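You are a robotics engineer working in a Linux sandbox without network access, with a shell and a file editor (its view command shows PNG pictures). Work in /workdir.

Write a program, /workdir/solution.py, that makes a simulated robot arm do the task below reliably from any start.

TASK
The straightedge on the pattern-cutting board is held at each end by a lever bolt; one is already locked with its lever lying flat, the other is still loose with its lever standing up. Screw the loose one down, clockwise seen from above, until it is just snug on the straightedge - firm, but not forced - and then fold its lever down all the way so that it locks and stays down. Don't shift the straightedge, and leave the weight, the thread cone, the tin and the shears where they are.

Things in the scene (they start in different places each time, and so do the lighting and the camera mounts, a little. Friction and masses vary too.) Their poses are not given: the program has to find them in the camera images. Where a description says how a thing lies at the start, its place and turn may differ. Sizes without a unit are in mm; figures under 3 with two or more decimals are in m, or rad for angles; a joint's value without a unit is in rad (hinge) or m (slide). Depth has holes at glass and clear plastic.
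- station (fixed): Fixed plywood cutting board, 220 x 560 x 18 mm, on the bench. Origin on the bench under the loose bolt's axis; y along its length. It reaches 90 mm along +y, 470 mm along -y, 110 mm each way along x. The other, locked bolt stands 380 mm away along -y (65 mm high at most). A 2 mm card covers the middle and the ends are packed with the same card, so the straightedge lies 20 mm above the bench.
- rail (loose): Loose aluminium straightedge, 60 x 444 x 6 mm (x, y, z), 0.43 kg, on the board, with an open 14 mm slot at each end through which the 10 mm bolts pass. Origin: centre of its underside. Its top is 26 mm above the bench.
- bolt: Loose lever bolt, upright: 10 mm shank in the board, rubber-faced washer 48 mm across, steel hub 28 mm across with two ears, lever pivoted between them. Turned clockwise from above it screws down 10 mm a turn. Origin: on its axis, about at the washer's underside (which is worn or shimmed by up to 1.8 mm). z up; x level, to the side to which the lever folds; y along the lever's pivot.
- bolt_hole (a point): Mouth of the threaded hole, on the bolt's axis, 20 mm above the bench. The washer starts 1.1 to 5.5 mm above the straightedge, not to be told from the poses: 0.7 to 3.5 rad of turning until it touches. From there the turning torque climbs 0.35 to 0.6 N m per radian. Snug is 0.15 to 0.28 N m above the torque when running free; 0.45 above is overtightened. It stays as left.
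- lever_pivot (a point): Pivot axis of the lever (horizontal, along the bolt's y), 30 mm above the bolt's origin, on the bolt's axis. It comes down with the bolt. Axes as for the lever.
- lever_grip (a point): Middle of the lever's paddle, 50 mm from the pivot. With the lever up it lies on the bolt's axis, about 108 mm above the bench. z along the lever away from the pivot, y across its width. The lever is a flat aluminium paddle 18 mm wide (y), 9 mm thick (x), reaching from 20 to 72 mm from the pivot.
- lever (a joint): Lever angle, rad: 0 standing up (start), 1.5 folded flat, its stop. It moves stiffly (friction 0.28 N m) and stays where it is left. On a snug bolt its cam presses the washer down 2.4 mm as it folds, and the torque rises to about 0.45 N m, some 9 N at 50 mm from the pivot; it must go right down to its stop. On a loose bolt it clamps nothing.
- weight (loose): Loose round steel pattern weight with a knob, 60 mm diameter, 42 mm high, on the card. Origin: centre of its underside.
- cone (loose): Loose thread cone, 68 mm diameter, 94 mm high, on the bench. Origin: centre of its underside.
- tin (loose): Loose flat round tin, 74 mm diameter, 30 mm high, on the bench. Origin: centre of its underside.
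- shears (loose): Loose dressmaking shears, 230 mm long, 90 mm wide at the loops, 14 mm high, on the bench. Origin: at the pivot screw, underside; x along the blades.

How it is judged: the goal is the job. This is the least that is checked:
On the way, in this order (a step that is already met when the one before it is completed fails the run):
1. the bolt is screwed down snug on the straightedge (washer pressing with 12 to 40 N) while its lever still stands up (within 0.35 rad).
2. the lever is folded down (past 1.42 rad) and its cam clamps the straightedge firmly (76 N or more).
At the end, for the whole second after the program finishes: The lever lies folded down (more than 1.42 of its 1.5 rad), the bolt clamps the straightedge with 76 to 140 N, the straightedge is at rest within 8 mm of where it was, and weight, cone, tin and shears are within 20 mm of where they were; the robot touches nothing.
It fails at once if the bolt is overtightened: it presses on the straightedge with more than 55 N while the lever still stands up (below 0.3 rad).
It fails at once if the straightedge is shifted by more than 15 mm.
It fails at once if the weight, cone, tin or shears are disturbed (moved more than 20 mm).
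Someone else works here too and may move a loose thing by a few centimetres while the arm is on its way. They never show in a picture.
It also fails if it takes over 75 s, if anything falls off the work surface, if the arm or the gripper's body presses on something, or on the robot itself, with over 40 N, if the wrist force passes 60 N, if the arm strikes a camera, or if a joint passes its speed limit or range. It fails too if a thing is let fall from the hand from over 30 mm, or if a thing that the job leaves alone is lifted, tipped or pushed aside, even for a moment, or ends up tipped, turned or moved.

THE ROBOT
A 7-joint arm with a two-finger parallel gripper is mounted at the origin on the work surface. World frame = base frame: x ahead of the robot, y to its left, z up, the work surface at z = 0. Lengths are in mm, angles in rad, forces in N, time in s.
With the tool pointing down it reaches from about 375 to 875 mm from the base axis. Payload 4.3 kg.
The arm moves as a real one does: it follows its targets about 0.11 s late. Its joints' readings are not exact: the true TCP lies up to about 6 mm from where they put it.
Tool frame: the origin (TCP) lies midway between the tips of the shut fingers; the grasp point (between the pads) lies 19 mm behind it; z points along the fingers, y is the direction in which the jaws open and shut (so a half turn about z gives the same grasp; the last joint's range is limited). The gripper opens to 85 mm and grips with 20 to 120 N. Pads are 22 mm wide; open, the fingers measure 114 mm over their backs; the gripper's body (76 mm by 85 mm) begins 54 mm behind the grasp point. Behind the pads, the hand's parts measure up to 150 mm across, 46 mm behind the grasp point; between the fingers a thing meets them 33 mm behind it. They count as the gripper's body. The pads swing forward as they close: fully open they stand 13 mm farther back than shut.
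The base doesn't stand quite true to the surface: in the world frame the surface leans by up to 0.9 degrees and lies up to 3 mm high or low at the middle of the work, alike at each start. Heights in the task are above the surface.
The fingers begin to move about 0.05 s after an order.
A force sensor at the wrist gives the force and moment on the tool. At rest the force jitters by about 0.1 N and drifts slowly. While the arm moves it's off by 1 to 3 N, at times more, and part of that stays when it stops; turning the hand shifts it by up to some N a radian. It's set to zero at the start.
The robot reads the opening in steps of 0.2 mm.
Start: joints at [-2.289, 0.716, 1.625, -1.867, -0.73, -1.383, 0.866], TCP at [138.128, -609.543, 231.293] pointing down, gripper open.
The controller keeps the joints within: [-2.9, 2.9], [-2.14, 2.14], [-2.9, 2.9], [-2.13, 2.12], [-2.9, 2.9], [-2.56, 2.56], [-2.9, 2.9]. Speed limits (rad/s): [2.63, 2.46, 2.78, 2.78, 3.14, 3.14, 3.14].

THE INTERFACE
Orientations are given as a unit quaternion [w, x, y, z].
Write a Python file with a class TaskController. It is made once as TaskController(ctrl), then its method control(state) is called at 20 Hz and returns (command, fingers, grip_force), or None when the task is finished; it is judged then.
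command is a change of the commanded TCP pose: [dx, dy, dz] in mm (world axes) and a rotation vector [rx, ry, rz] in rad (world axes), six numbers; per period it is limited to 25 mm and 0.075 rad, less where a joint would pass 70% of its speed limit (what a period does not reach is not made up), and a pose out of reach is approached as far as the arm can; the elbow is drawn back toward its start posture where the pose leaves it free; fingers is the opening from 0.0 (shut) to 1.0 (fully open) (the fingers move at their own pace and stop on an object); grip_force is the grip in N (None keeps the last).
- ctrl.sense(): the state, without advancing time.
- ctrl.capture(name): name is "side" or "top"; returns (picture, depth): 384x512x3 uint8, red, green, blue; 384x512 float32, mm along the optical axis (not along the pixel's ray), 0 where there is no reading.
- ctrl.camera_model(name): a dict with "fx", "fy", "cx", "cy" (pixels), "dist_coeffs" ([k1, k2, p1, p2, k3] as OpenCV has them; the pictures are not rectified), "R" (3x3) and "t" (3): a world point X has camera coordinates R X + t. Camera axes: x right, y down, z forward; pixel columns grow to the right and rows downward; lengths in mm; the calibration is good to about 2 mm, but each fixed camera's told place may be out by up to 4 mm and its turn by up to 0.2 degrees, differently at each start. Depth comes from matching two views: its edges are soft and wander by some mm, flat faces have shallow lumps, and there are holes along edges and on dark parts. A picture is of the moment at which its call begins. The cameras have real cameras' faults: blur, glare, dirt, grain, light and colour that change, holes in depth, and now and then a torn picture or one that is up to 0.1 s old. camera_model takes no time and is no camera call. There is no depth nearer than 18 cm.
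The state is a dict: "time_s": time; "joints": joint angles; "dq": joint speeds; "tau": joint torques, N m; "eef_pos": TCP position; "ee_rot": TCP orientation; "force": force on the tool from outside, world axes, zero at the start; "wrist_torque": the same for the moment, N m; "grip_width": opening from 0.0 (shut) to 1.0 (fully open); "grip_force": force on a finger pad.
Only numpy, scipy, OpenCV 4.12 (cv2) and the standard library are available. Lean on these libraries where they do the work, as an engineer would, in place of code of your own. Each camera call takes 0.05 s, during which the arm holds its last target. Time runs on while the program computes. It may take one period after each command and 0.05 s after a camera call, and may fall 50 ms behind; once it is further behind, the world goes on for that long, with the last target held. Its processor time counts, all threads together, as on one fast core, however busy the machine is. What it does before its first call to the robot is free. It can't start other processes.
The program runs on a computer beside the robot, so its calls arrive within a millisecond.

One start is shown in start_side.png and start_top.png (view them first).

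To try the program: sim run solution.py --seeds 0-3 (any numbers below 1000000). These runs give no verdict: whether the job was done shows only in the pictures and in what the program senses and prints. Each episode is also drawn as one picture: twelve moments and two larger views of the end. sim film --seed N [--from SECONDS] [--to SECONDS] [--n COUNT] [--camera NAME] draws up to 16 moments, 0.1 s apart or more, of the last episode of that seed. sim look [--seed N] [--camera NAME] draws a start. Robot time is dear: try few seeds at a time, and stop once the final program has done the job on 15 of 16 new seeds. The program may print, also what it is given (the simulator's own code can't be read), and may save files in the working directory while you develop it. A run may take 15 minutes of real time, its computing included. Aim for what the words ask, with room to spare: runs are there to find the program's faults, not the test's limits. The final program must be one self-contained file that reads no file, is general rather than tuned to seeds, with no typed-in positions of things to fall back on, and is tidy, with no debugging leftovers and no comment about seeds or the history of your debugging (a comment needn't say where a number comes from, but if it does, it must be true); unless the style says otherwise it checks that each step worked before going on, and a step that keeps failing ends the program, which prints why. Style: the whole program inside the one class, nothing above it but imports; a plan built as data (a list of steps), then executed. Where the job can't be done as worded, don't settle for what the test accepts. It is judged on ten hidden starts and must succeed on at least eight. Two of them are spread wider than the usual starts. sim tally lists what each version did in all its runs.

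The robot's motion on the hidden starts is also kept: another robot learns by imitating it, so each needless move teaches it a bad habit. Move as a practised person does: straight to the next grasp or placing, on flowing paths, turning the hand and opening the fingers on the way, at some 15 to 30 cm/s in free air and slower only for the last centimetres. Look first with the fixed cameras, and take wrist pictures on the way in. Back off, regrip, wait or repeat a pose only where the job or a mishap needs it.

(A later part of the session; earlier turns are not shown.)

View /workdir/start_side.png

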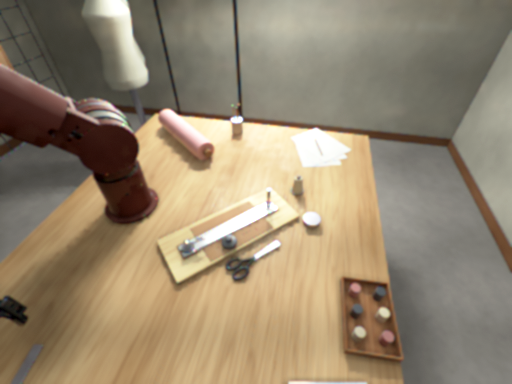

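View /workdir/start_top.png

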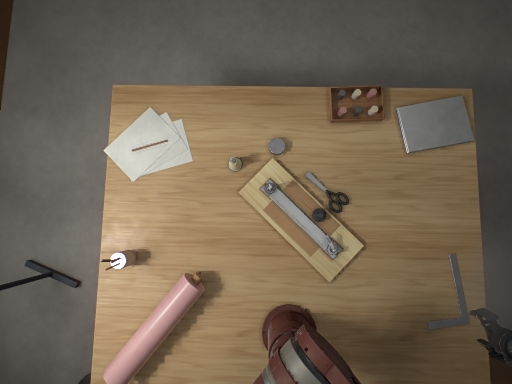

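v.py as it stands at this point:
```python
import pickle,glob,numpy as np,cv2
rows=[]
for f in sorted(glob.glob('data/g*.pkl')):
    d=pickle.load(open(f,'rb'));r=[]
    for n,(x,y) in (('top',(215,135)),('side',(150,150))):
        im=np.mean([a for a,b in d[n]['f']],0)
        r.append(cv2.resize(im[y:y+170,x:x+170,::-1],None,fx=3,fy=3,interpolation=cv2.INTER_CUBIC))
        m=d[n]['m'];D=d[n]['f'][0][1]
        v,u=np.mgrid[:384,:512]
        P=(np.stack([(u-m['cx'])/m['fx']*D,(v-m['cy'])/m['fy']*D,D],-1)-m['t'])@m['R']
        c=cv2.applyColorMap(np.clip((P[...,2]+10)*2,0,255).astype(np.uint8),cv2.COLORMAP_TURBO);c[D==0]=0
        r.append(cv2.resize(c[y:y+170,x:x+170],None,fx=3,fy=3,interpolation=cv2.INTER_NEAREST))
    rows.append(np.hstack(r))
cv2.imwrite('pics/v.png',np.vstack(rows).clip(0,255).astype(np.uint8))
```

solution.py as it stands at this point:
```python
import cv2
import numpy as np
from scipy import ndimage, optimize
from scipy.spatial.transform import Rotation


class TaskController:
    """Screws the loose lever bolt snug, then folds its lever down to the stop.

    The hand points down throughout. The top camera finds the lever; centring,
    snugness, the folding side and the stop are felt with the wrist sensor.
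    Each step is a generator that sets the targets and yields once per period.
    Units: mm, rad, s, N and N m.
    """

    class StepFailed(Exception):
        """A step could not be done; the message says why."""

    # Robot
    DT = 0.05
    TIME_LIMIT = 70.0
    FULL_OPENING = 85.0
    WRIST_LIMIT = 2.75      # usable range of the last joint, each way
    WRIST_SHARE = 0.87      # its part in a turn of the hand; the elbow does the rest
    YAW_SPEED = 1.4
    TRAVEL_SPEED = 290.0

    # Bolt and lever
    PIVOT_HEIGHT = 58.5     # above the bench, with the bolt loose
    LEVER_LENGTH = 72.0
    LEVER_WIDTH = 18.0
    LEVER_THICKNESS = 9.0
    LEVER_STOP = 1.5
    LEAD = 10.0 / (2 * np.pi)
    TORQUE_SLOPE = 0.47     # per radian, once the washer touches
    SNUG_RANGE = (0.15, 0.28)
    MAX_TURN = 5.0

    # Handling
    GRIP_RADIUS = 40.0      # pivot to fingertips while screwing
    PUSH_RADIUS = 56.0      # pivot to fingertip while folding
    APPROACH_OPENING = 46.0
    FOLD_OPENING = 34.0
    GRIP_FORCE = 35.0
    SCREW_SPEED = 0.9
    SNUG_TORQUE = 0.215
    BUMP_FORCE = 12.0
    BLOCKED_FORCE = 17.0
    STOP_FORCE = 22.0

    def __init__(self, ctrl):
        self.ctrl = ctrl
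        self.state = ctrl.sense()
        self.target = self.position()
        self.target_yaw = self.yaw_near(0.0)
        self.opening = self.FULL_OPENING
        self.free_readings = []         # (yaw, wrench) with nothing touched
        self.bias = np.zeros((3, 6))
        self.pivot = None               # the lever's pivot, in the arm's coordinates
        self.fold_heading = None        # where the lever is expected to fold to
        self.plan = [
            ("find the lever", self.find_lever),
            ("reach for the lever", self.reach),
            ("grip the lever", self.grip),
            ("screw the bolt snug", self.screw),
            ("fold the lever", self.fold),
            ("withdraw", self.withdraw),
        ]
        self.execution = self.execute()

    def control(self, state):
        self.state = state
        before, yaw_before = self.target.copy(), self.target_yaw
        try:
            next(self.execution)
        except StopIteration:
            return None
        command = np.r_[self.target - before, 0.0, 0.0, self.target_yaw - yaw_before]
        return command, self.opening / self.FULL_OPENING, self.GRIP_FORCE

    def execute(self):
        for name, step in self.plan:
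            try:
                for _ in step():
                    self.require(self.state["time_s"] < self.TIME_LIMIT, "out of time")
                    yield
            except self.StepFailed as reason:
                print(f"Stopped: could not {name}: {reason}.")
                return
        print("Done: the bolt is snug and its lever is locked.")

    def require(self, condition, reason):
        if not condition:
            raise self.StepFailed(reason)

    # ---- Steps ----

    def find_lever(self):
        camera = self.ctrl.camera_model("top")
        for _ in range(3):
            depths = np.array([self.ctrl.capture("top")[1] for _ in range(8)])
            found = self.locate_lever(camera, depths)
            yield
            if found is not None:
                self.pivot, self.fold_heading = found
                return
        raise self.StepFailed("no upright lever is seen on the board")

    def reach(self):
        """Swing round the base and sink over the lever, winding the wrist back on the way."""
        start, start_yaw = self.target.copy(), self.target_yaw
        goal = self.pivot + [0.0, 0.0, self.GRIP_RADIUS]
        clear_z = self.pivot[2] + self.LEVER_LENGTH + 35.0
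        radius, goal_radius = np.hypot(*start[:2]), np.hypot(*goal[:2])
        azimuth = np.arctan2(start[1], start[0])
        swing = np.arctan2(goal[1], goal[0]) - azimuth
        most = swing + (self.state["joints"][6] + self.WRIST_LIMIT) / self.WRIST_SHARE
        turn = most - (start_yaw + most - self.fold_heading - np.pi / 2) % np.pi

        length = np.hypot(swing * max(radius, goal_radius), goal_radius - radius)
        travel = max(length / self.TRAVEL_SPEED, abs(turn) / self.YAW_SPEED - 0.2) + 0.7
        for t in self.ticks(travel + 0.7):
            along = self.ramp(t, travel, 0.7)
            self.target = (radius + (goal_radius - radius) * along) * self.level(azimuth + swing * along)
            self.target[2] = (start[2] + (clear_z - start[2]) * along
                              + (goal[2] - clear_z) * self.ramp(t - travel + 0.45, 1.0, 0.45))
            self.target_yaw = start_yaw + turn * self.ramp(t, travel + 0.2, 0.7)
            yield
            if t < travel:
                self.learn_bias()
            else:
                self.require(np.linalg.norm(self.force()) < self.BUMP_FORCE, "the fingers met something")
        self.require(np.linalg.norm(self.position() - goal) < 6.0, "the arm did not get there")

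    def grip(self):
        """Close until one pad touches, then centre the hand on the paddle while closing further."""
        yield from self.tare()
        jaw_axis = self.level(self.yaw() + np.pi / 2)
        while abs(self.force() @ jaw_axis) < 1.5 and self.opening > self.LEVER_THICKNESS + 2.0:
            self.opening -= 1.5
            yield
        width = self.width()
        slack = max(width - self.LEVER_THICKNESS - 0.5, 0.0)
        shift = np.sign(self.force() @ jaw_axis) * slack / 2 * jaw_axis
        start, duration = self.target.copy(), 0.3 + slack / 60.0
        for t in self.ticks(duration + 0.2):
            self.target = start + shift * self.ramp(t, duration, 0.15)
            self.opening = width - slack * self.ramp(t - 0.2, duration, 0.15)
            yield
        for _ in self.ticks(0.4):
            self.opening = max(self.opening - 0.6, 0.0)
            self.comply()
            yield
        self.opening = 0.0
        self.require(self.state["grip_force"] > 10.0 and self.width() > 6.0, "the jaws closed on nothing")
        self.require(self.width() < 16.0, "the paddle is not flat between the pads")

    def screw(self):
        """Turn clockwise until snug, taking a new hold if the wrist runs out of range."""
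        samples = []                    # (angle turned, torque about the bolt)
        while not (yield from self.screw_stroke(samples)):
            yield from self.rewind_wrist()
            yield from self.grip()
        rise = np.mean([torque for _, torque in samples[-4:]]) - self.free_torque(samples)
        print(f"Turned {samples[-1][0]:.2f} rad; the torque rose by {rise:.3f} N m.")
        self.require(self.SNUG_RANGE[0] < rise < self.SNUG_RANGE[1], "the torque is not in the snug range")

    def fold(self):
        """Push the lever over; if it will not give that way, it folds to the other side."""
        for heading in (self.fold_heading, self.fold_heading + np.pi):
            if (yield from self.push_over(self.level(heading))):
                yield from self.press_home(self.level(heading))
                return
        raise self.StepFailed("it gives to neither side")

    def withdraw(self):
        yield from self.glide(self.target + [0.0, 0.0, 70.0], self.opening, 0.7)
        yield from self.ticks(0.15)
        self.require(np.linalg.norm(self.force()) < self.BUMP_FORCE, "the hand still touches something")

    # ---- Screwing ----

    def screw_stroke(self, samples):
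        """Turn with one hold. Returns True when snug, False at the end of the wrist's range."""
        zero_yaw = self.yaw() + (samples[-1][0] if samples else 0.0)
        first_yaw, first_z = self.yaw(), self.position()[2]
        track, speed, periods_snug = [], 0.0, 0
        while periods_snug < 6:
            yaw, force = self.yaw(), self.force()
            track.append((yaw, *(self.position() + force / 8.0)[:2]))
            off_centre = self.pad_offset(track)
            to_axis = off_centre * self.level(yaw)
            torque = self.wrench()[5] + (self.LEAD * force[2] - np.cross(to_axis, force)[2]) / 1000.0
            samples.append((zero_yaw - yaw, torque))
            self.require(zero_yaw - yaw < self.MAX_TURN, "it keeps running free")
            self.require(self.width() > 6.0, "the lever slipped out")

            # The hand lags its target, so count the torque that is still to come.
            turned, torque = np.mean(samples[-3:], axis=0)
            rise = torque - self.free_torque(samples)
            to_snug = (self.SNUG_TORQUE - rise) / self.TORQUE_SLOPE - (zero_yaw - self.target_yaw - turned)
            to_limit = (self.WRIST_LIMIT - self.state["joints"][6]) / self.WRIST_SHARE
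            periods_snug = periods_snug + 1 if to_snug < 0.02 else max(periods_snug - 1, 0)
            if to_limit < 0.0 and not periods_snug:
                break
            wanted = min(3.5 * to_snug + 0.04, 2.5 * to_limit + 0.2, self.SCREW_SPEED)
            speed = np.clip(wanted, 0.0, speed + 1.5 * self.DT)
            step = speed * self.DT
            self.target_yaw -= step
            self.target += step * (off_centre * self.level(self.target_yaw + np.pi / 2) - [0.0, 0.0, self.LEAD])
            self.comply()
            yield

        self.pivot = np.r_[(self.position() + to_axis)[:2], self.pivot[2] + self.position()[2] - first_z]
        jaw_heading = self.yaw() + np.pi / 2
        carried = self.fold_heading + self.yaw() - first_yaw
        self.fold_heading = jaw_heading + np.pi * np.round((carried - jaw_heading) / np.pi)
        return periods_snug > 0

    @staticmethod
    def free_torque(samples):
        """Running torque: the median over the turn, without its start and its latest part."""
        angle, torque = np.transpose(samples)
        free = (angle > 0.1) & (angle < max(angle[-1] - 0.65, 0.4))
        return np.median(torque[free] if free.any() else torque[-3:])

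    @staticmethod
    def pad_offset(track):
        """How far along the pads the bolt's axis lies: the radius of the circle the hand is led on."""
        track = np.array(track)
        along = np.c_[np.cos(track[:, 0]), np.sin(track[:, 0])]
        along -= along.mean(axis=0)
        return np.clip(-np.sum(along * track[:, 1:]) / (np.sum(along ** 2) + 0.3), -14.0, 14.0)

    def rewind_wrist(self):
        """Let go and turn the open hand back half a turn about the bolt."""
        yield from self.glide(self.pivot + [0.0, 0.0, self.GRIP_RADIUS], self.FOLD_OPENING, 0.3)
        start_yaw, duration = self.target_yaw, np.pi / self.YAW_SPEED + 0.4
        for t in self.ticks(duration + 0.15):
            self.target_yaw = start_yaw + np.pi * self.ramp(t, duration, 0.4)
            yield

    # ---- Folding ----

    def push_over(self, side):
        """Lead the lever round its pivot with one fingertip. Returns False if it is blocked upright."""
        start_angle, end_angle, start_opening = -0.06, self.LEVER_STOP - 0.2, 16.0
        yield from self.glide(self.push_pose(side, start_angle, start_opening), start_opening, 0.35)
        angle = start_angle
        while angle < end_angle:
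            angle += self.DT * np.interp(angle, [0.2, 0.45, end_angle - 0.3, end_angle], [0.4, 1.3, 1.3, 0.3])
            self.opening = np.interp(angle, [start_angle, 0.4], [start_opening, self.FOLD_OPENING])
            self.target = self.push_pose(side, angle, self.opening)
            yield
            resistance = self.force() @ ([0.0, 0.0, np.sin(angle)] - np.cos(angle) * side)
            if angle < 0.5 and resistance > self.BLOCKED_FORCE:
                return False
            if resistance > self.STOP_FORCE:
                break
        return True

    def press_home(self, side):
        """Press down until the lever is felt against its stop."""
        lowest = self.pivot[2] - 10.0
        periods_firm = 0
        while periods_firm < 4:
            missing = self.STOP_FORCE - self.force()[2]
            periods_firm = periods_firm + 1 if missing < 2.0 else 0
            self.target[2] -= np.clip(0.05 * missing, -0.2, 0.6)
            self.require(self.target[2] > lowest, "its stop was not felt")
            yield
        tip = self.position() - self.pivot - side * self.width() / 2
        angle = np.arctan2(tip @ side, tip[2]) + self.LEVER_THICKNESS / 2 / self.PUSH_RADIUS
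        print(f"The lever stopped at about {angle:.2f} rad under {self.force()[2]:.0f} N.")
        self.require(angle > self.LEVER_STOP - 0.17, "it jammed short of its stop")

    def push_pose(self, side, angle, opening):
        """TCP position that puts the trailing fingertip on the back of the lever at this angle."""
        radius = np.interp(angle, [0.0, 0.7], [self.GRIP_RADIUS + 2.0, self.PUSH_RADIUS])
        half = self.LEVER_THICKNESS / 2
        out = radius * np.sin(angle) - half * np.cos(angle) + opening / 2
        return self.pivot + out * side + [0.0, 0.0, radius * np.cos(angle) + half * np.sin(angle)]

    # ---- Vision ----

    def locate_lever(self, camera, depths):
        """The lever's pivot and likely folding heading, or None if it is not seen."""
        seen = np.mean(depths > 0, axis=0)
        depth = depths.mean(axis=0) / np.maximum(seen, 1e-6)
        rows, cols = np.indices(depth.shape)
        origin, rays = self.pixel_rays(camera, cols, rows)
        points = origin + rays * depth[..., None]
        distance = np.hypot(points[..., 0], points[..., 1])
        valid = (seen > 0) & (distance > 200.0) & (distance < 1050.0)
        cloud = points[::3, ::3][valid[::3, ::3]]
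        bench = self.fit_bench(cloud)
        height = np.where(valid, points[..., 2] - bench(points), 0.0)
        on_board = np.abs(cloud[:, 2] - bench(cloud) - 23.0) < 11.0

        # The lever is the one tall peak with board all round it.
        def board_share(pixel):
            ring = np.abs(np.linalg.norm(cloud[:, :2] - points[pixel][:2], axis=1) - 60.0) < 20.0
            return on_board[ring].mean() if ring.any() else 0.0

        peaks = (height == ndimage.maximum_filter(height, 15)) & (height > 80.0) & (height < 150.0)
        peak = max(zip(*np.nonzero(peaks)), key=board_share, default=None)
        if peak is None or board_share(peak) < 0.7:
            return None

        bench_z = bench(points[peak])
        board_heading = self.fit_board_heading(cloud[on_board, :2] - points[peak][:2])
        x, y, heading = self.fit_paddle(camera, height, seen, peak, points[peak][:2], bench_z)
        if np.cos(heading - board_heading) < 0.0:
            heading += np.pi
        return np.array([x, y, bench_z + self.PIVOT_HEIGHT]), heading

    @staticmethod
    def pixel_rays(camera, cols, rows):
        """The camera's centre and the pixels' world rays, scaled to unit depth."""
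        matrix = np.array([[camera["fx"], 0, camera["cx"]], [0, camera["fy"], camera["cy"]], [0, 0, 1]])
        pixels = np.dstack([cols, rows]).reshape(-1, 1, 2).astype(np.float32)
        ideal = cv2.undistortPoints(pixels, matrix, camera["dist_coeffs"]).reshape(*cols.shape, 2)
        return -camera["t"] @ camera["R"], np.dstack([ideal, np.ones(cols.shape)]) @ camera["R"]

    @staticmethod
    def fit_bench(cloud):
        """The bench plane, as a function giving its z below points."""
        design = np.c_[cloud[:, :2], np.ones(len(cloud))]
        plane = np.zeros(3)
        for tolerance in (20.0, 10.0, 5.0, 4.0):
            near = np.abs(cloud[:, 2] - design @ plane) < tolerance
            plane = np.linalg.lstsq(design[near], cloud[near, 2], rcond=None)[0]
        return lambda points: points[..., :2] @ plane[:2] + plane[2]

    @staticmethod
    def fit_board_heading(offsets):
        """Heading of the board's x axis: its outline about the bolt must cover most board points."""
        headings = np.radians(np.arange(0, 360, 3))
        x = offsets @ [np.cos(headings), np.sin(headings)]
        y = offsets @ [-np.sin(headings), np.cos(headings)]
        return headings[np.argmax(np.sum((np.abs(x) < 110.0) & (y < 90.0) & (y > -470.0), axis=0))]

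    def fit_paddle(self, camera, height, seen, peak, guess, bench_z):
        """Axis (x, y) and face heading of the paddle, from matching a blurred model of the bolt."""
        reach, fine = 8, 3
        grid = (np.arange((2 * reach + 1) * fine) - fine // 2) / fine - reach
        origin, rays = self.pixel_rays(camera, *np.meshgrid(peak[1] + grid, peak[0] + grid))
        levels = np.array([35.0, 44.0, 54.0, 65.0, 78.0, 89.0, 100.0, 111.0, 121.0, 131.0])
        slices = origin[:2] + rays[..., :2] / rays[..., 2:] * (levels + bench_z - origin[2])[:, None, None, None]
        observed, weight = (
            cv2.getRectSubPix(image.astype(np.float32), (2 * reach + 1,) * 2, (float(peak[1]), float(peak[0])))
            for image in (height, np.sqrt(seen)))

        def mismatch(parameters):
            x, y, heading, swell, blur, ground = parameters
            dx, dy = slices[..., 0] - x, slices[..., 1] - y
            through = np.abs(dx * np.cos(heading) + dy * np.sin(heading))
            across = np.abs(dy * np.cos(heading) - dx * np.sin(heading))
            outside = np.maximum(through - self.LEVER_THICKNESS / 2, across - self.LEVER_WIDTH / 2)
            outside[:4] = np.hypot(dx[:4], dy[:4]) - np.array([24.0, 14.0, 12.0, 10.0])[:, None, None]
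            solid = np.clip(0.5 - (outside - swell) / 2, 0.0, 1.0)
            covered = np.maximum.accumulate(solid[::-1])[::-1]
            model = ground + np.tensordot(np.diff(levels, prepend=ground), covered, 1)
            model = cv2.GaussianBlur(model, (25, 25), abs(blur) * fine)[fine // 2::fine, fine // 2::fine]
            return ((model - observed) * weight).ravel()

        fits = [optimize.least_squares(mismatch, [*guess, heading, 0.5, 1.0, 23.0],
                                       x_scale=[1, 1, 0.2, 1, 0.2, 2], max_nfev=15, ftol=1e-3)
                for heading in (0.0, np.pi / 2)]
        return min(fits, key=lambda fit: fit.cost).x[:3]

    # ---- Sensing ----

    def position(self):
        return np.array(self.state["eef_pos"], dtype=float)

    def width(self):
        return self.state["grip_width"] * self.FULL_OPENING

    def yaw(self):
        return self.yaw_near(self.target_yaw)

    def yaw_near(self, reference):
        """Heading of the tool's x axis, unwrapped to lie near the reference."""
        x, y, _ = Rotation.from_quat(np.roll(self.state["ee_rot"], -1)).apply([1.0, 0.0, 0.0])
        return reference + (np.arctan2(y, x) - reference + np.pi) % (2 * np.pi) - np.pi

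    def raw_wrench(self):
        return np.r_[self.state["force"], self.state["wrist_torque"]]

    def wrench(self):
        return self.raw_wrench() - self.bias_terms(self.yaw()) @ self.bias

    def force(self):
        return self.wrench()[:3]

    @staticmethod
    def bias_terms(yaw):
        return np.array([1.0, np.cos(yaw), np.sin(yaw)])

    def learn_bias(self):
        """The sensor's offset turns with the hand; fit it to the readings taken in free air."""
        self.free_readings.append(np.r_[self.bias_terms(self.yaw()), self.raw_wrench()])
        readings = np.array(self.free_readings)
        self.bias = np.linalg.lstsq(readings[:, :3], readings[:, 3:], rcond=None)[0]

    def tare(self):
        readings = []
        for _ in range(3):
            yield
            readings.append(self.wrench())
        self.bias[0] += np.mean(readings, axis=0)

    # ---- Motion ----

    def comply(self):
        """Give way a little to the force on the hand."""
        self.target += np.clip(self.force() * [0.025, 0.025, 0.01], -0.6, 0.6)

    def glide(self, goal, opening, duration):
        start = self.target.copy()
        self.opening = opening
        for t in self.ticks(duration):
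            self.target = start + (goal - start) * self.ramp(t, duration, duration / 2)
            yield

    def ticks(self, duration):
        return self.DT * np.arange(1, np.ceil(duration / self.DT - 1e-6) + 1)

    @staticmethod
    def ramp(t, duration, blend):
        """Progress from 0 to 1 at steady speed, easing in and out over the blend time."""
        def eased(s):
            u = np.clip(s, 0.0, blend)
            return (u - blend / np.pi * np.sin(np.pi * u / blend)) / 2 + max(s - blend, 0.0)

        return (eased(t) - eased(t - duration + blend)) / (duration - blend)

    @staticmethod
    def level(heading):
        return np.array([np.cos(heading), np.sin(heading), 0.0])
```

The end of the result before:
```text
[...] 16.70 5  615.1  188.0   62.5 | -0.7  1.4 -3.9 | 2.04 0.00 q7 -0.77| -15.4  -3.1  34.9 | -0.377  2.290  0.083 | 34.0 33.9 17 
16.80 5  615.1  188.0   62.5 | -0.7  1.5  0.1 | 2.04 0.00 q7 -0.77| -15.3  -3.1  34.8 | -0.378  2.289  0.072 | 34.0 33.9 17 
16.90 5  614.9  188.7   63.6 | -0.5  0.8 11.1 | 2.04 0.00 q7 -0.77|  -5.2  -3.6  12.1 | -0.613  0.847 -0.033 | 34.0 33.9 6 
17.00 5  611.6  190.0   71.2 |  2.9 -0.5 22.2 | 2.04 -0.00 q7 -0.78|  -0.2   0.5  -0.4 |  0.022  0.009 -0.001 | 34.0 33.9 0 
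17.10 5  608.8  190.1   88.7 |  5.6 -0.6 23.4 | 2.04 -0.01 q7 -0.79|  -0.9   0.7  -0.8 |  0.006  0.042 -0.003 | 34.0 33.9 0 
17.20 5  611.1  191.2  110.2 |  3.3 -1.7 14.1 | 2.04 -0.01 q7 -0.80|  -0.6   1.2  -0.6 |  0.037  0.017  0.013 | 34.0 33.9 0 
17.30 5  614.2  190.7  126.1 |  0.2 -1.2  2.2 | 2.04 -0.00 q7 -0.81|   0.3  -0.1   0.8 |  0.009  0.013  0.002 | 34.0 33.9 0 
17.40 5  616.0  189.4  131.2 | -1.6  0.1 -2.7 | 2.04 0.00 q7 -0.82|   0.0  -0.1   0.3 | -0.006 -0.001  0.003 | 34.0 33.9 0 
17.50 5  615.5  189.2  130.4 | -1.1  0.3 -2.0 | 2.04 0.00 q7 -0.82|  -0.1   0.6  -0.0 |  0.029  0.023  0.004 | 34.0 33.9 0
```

```bash
cd /workdir; cat > ed.py <<'E'
s=open('solution.py').read()
def rep(a,b):
    global s
    assert s.count(a)==1,a
    s=s.replace(a,b)
i=s.index('    def grip(self):');j=s.index('    def screw(self):')
s=s[:i]+'''    def grip(self):
        """Take the paddle by its flat faces; if it wedges askew, correct the heading and try again."""
        for correction in (1.0, -1.0, 1.0):
            yield from self.centre_jaws()
            yield from self.squeeze()
            self.require(self.width() > 6.0, "the jaws closed on nothing")
            if self.holds_flat():
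                return
            skew = (np.arcsin(min(self.width() / np.hypot(self.LEVER_WIDTH, self.LEVER_THICKNESS), 1.0))
                    - np.arctan2(self.LEVER_THICKNESS, self.LEVER_WIDTH))
            self.fold_heading += correction * skew
            yield from self.turn_open_hand(self.position(), correction * skew)
        raise self.StepFailed("the paddle will not lie flat between the pads")

'''+s[j:]
rep('''    # ---- Screwing ----
''','''    # ---- Gripping ----

    def centre_jaws(self):
        """Close until one pad touches, then shift the hand by half the slack while closing on."""
        yield from self.tare()
        jaw_axis = self.level(self.yaw() + np.pi / 2)
        while abs(self.force() @ jaw_axis) < self.TOUCH_FORCE:
            if self.opening < self.LEVER_THICKNESS + 2.0 or self.state["grip_force"] > 5.0:
                return
            self.opening -= 1.8
            yield
        width = self.width()
        slack = max(width - self.LEVER_THICKNESS - 1.5, 0.0)
        shift = np.sign(self.force() @ jaw_axis) * slack / 2 * jaw_axis
        start, duration = self.target.copy(), 0.2 + slack / 60.0
        for t in self.ticks(duration + 0.15):
            self.target = start + shift * self.ramp(t, duration, 0.1)
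            self.opening = width - slack * self.ramp(t - 0.15, duration, 0.1)
            self.comply_in_yaw()
            yield

    def squeeze(self):
        """Build up the grip gently, giving way to the lever, until the pads lie flat on it."""
        for _ in self.ticks(1.5):
            self.opening = max(self.opening - 0.6, 0.0)
            self.comply()
            self.comply_in_yaw()
            yield
            if self.holds_flat():
                break
        self.opening = 0.0

    def holds_flat(self):
        return self.state["grip_force"] > 0.7 * self.GRIP_FORCE and self.width() < self.LEVER_THICKNESS + 1.0

    def turn_open_hand(self, centre, turn):
        """Let go and turn the hand about the lever."""
        yield from self.glide(centre, self.APPROACH_OPENING, 0.25)
        start_yaw, duration = self.target_yaw, abs(turn) / self.YAW_SPEED + 0.4
        for t in self.ticks(duration + 0.1):
            self.target_yaw = start_yaw + turn * self.ramp(t, duration, 0.4)
            yield

    # ---- Screwing ----
''')
i=s.index('    def rewind_wrist');j=s.index('    # ---- Folding')
s=s[:i]+s[j:]
rep('self.rewind_wrist()','self.turn_open_hand(self.pivot + [0.0, 0.0, self.GRIP_RADIUS], np.pi)')
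rep('''    def glide(''','''    def comply_in_yaw(self):
        """Turn clockwise with the paddle when the pads would twist the bolt backwards."""
        self.target_yaw += np.clip(0.2 * (self.wrench()[5] + 0.04), -0.025, 0.0)

    def glide(''')
rep("    BUMP_FORCE =","    TOUCH_FORCE = 1.5\n    BUMP_FORCE =")
rep("STOP_FORCE = 22.0","STOP_FORCE = 20.0")
rep('''        for t in self.ticks(travel + 0.7):''','''        self.opening = self.APPROACH_OPENING
        for t in self.ticks(travel + 0.6):''')
rep("- goal) < 6.0","- goal) < 8.0")
rep('''        most = swing + (self.state["joints"][6] + self.WRIST_LIMIT) / self.WRIST_SHARE
''','''        share = self.WRIST_SHARE + 0.001 * (goal_radius - 600.0)
        most = swing + (self.state["joints"][6] + self.WRIST_LIMIT) / share
''')
rep('''        free = (angle > 0.1) & (angle < max(angle[-1] - 0.65, 0.4))
''','''        angle -= angle[np.argmax(torque > -0.02)]
        free = (angle > 0.05) & (angle < max(angle[-1] - 0.65, 0.3))
''')
rep('"""Running torque: the median over the turn, without its start and its latest part."""','"""Running torque: the median since the bolt began to turn, without the latest part."""')
rep("-0.06, self.LEVER_STOP - 0.2, 16.0","-0.02, self.LEVER_STOP - 0.03, 14.0")
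rep("start_opening), start_opening, 0.35)","start_opening), start_opening, 0.25)")
rep("[0.2, 0.45, end_angle - 0.3, end_angle], [0.4, 1.3, 1.3, 0.3]","[0.2, 0.45, end_angle - 0.3, end_angle], [0.4, 1.4, 1.4, 0.25]")
rep("""            if resistance > self.STOP_FORCE:
""","""            if resistance > self.STOP_FORCE:
""")
rep('''                self.learn_bias()''','''                self.learn_bias()''')
open('solution.py','w').write(s)
E
python3 ed.py
sed -i "s|if i==2:print(.*|if i==1:p=s.position();s.y1=s.yaw();print(' r %.0f D %.2f q7 %.2f'%(np.hypot(*p[:2]),s.yaw()-np.arctan2(p[1],p[0]),s.state['joints'][6]),s.state['joints'].round(2))\n                if i==2:print(' grip w %.1f dyaw %.2f t %.1f'%(s.width(),s.yaw()-s.y1,s.state['time_s']))|" tail.txt
cat solution.py tail.txt > dev.py; sim run dev.py --seeds 2-9 | grep -v drawn
cat > v3.py <<'E'
import pickle,glob,numpy as np
from solution import TaskController as T
t=T.__new__(T);np.set_printoptions(precision=1,suppress=True)
for f in sorted(glob.glob('data/g*.pkl')):
    d=pickle.load(open(f,'rb'));L=pickle.load(open(f.replace('/g','/l'),'rb'));pv=L[-1]['side'][2]
    o=[t.locate_lever(d[n]['m'],np.array([b for a,b in d[n]['f']][:8])) for n in('top','side')]
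    print(f,*[(r[0]-pv,round(r[1]%6.283,2)) if r else None for r in o])
E
python3 v3.py
```

```text
seed 2: ran (7.15 s)
  peaks (forces smoothed over 0.04 s; joint_speed as a share of its limit): {'wrist_N': 1.72, 'joint_speed': 0.59}
  printed:
     step 0 pivot [517.7 158.4  63. ] head -0.35 q7 0.87
    Stopped: could not reach for the lever: the arm did not get there.
     log 103653
seed 3: ran (15.75 s)
  peaks (forces smoothed over 0.04 s; joint_speed as a share of its limit): {'wrist_N': 36.16, 'joint_speed': 0.57}
  printed:
     step 0 pivot [573.8  40.9  55.8] head -0.84 q7 0.87
     r 576 D 3.80 q7 -2.82 [-0.78  0.74  1.36 -2.12 -0.87 -1.04 -2.82]
     grip w 8.5 dyaw 0.00 t 7.0
     stroke True e -4.8 free 0.026
    Turned 2.16 rad; the torque rose by 0.241 N m.
     step 3 pivot [572.8  48.7  52.3] head -3.00 q7 -1.02
    The lever stopped at about 1.48 rad under 33 N.
    Done: the bolt is snug and its lever is locked.
     log 127844
seed 4: ran (7.12 s, 0.07 s of it while the program computed)
  peaks (forces smoothed over 0.04 s; joint_speed as a share of its limit): {'wrist_N': 1.99, 'joint_speed': 0.69}
  printed:
     step 0 pivot [492.1 116.   59.1] head 5.80 q7 0.87
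    Stopped: could not reach for the lever: the arm did not get there.
     log 125239
seed 5: ran (15.01 s, 0.06 s of it while the program computed)
  peaks (forces smoothed over 0.04 s; joint_speed as a share of its limit): {'wrist_N': 32.86, 'joint_speed': 0.35}
  printed:
     step 0 pivot [588.3 152.4  60.5] head 5.38 q7 0.87
     r 608 D 3.55 q7 -2.44 [-0.71  1.09  1.72 -2.07 -1.08 -1.47 -2.44]
     grip w 8.5 dyaw -0.00 t 7.2
     stroke True e 0.5 free 0.040
    Turned 1.51 rad; the torque rose by 0.243 N m.
     step 3 pivot [585.8 154.1  57.6] head 3.87 q7 -1.11
    The lever stopped at about 1.55 rad under 31 N.
    Done: the bolt is snug and its lever is locked.
     log 124552
seed 6: ran (14.4 s)
  peaks (forces smoothed over 0.04 s; joint_speed as a share of its limit): {'wrist_N': 31.32, 'joint_speed': 0.53}
  printed:
     step 0 pivot [525.9 104.2  58. ] head 5.40 q7 0.87
     r 541 D 3.63 q7 -2.90 [-0.41  0.54  0.94 -2.13 -0.63 -0.79 -2.9 ]
     grip w 8.5 dyaw -0.01 t 6.9
     stroke True e 2.9 free 0.040
    Turned 1.15 rad; the torque rose by 0.273 N m.
     step 3 pivot [524.6 109.4  55.6] head 4.24 q7 -1.95
    The lever stopped at about 1.50 rad under 30 N.
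    Done: the bolt is snug and its lever is locked.
     log 104348
seed 7: ran (16.0 s)
  peaks (forces smoothed over 0.04 s; joint_speed as a share of its limit): {'wrist_N': 35.36, 'joint_speed': 0.34}
  printed:
     step 0 pivot [564.9 179.   61.9] head -0.89 q7 0.87
     r 593 D 3.52 q7 -2.38 [-0.67  1.07  1.74 -2.11 -1.06 -1.45 -2.38]
     grip w 8.3 dyaw -0.00 t 7.2
     stroke True e -2.1 free 0.039
    Turned 2.11 rad; the torque rose by 0.215 N m.
     step 3 pivot [564.3 184.8  58.3] head -3.00 q7 -0.53
    The lever stopped at about 1.59 rad under 33 N.
    Done: the bolt is snug and its lever is locked.
     log 121296
seed 8: ran (7.3 s)
  peaks (forces smoothed over 0.04 s; joint_speed as a share of its limit): {'wrist_N': 2.11, 'joint_speed': 0.74}
  printed:
     step 0 pivot [519.3 236.6  61. ] head -0.13 q7 0.87
    Stopped: could not reach for the lever: the arm did not get there.
     log 91599
seed 9: ran (7.2 s)
  peaks (forces smoothed over 0.04 s; joint_speed as a share of its limit): {'wrist_N': 2.31, 'joint_speed': 0.74}
  printed:
     step 0 pivot [471.2  42.3  64.5] head 6.00 q7 0.87
    Stopped: could not reach for the lever: the arm did not get there.
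     log 135680
8 run
data/g103653.pkl (array([0.3, 0.1, 0. ]), np.float64(5.92)) (array([-3.3, -2. , -4.5]), np.float64(1.37))
data/g104348.pkl (array([ 1.3, -5.2,  2.4]), np.float64(5.4)) (array([ 6.3, -6.2,  5.4]), np.float64(5.57))
data/g116820.pkl (array([ 5.2, -3.6,  6.7]), np.float64(5.93)) (array([ 1.7, -8.9, 11.4]), np.float64(5.86))
data/g121296.pkl (array([ 0.6, -5.8,  3.6]), np.float64(5.4)) (array([  3. , -16.1,   4.8]), np.float64(5.78))
data/g124552.pkl (array([ 2.6, -1.7,  2.9]), np.float64(5.38)) (array([ 1.5, -9.7,  4.6]), np.float64(4.7))
data/g125239.pkl (array([0., 0., 0.]), np.float64(5.8)) (array([ 0.3, -5.1, -0.2]), np.float64(0.89))
data/g127844.pkl (array([ 0.9, -7.7,  3.5]), np.float64(5.47)) (array([ 4.4, -6. ,  6.8]), np.float64(5.73))
data/g135680.pkl (array([0., 0., 0.]), np.float64(6.0)) (array([-7.9, -3.3, -8.5]), np.float64(0.65))
data/g137925.pkl (array([-1. , -0.5,  4. ]), np.float64(5.72)) (array([  5.4, -12.3,   5.4]), np.float64(5.3))
data/g91599.pkl (array([0., 0., 0.]), np.float64(6.15)) (array([-0.5, -8.8, -2.1]), np.float64(0.26))
```

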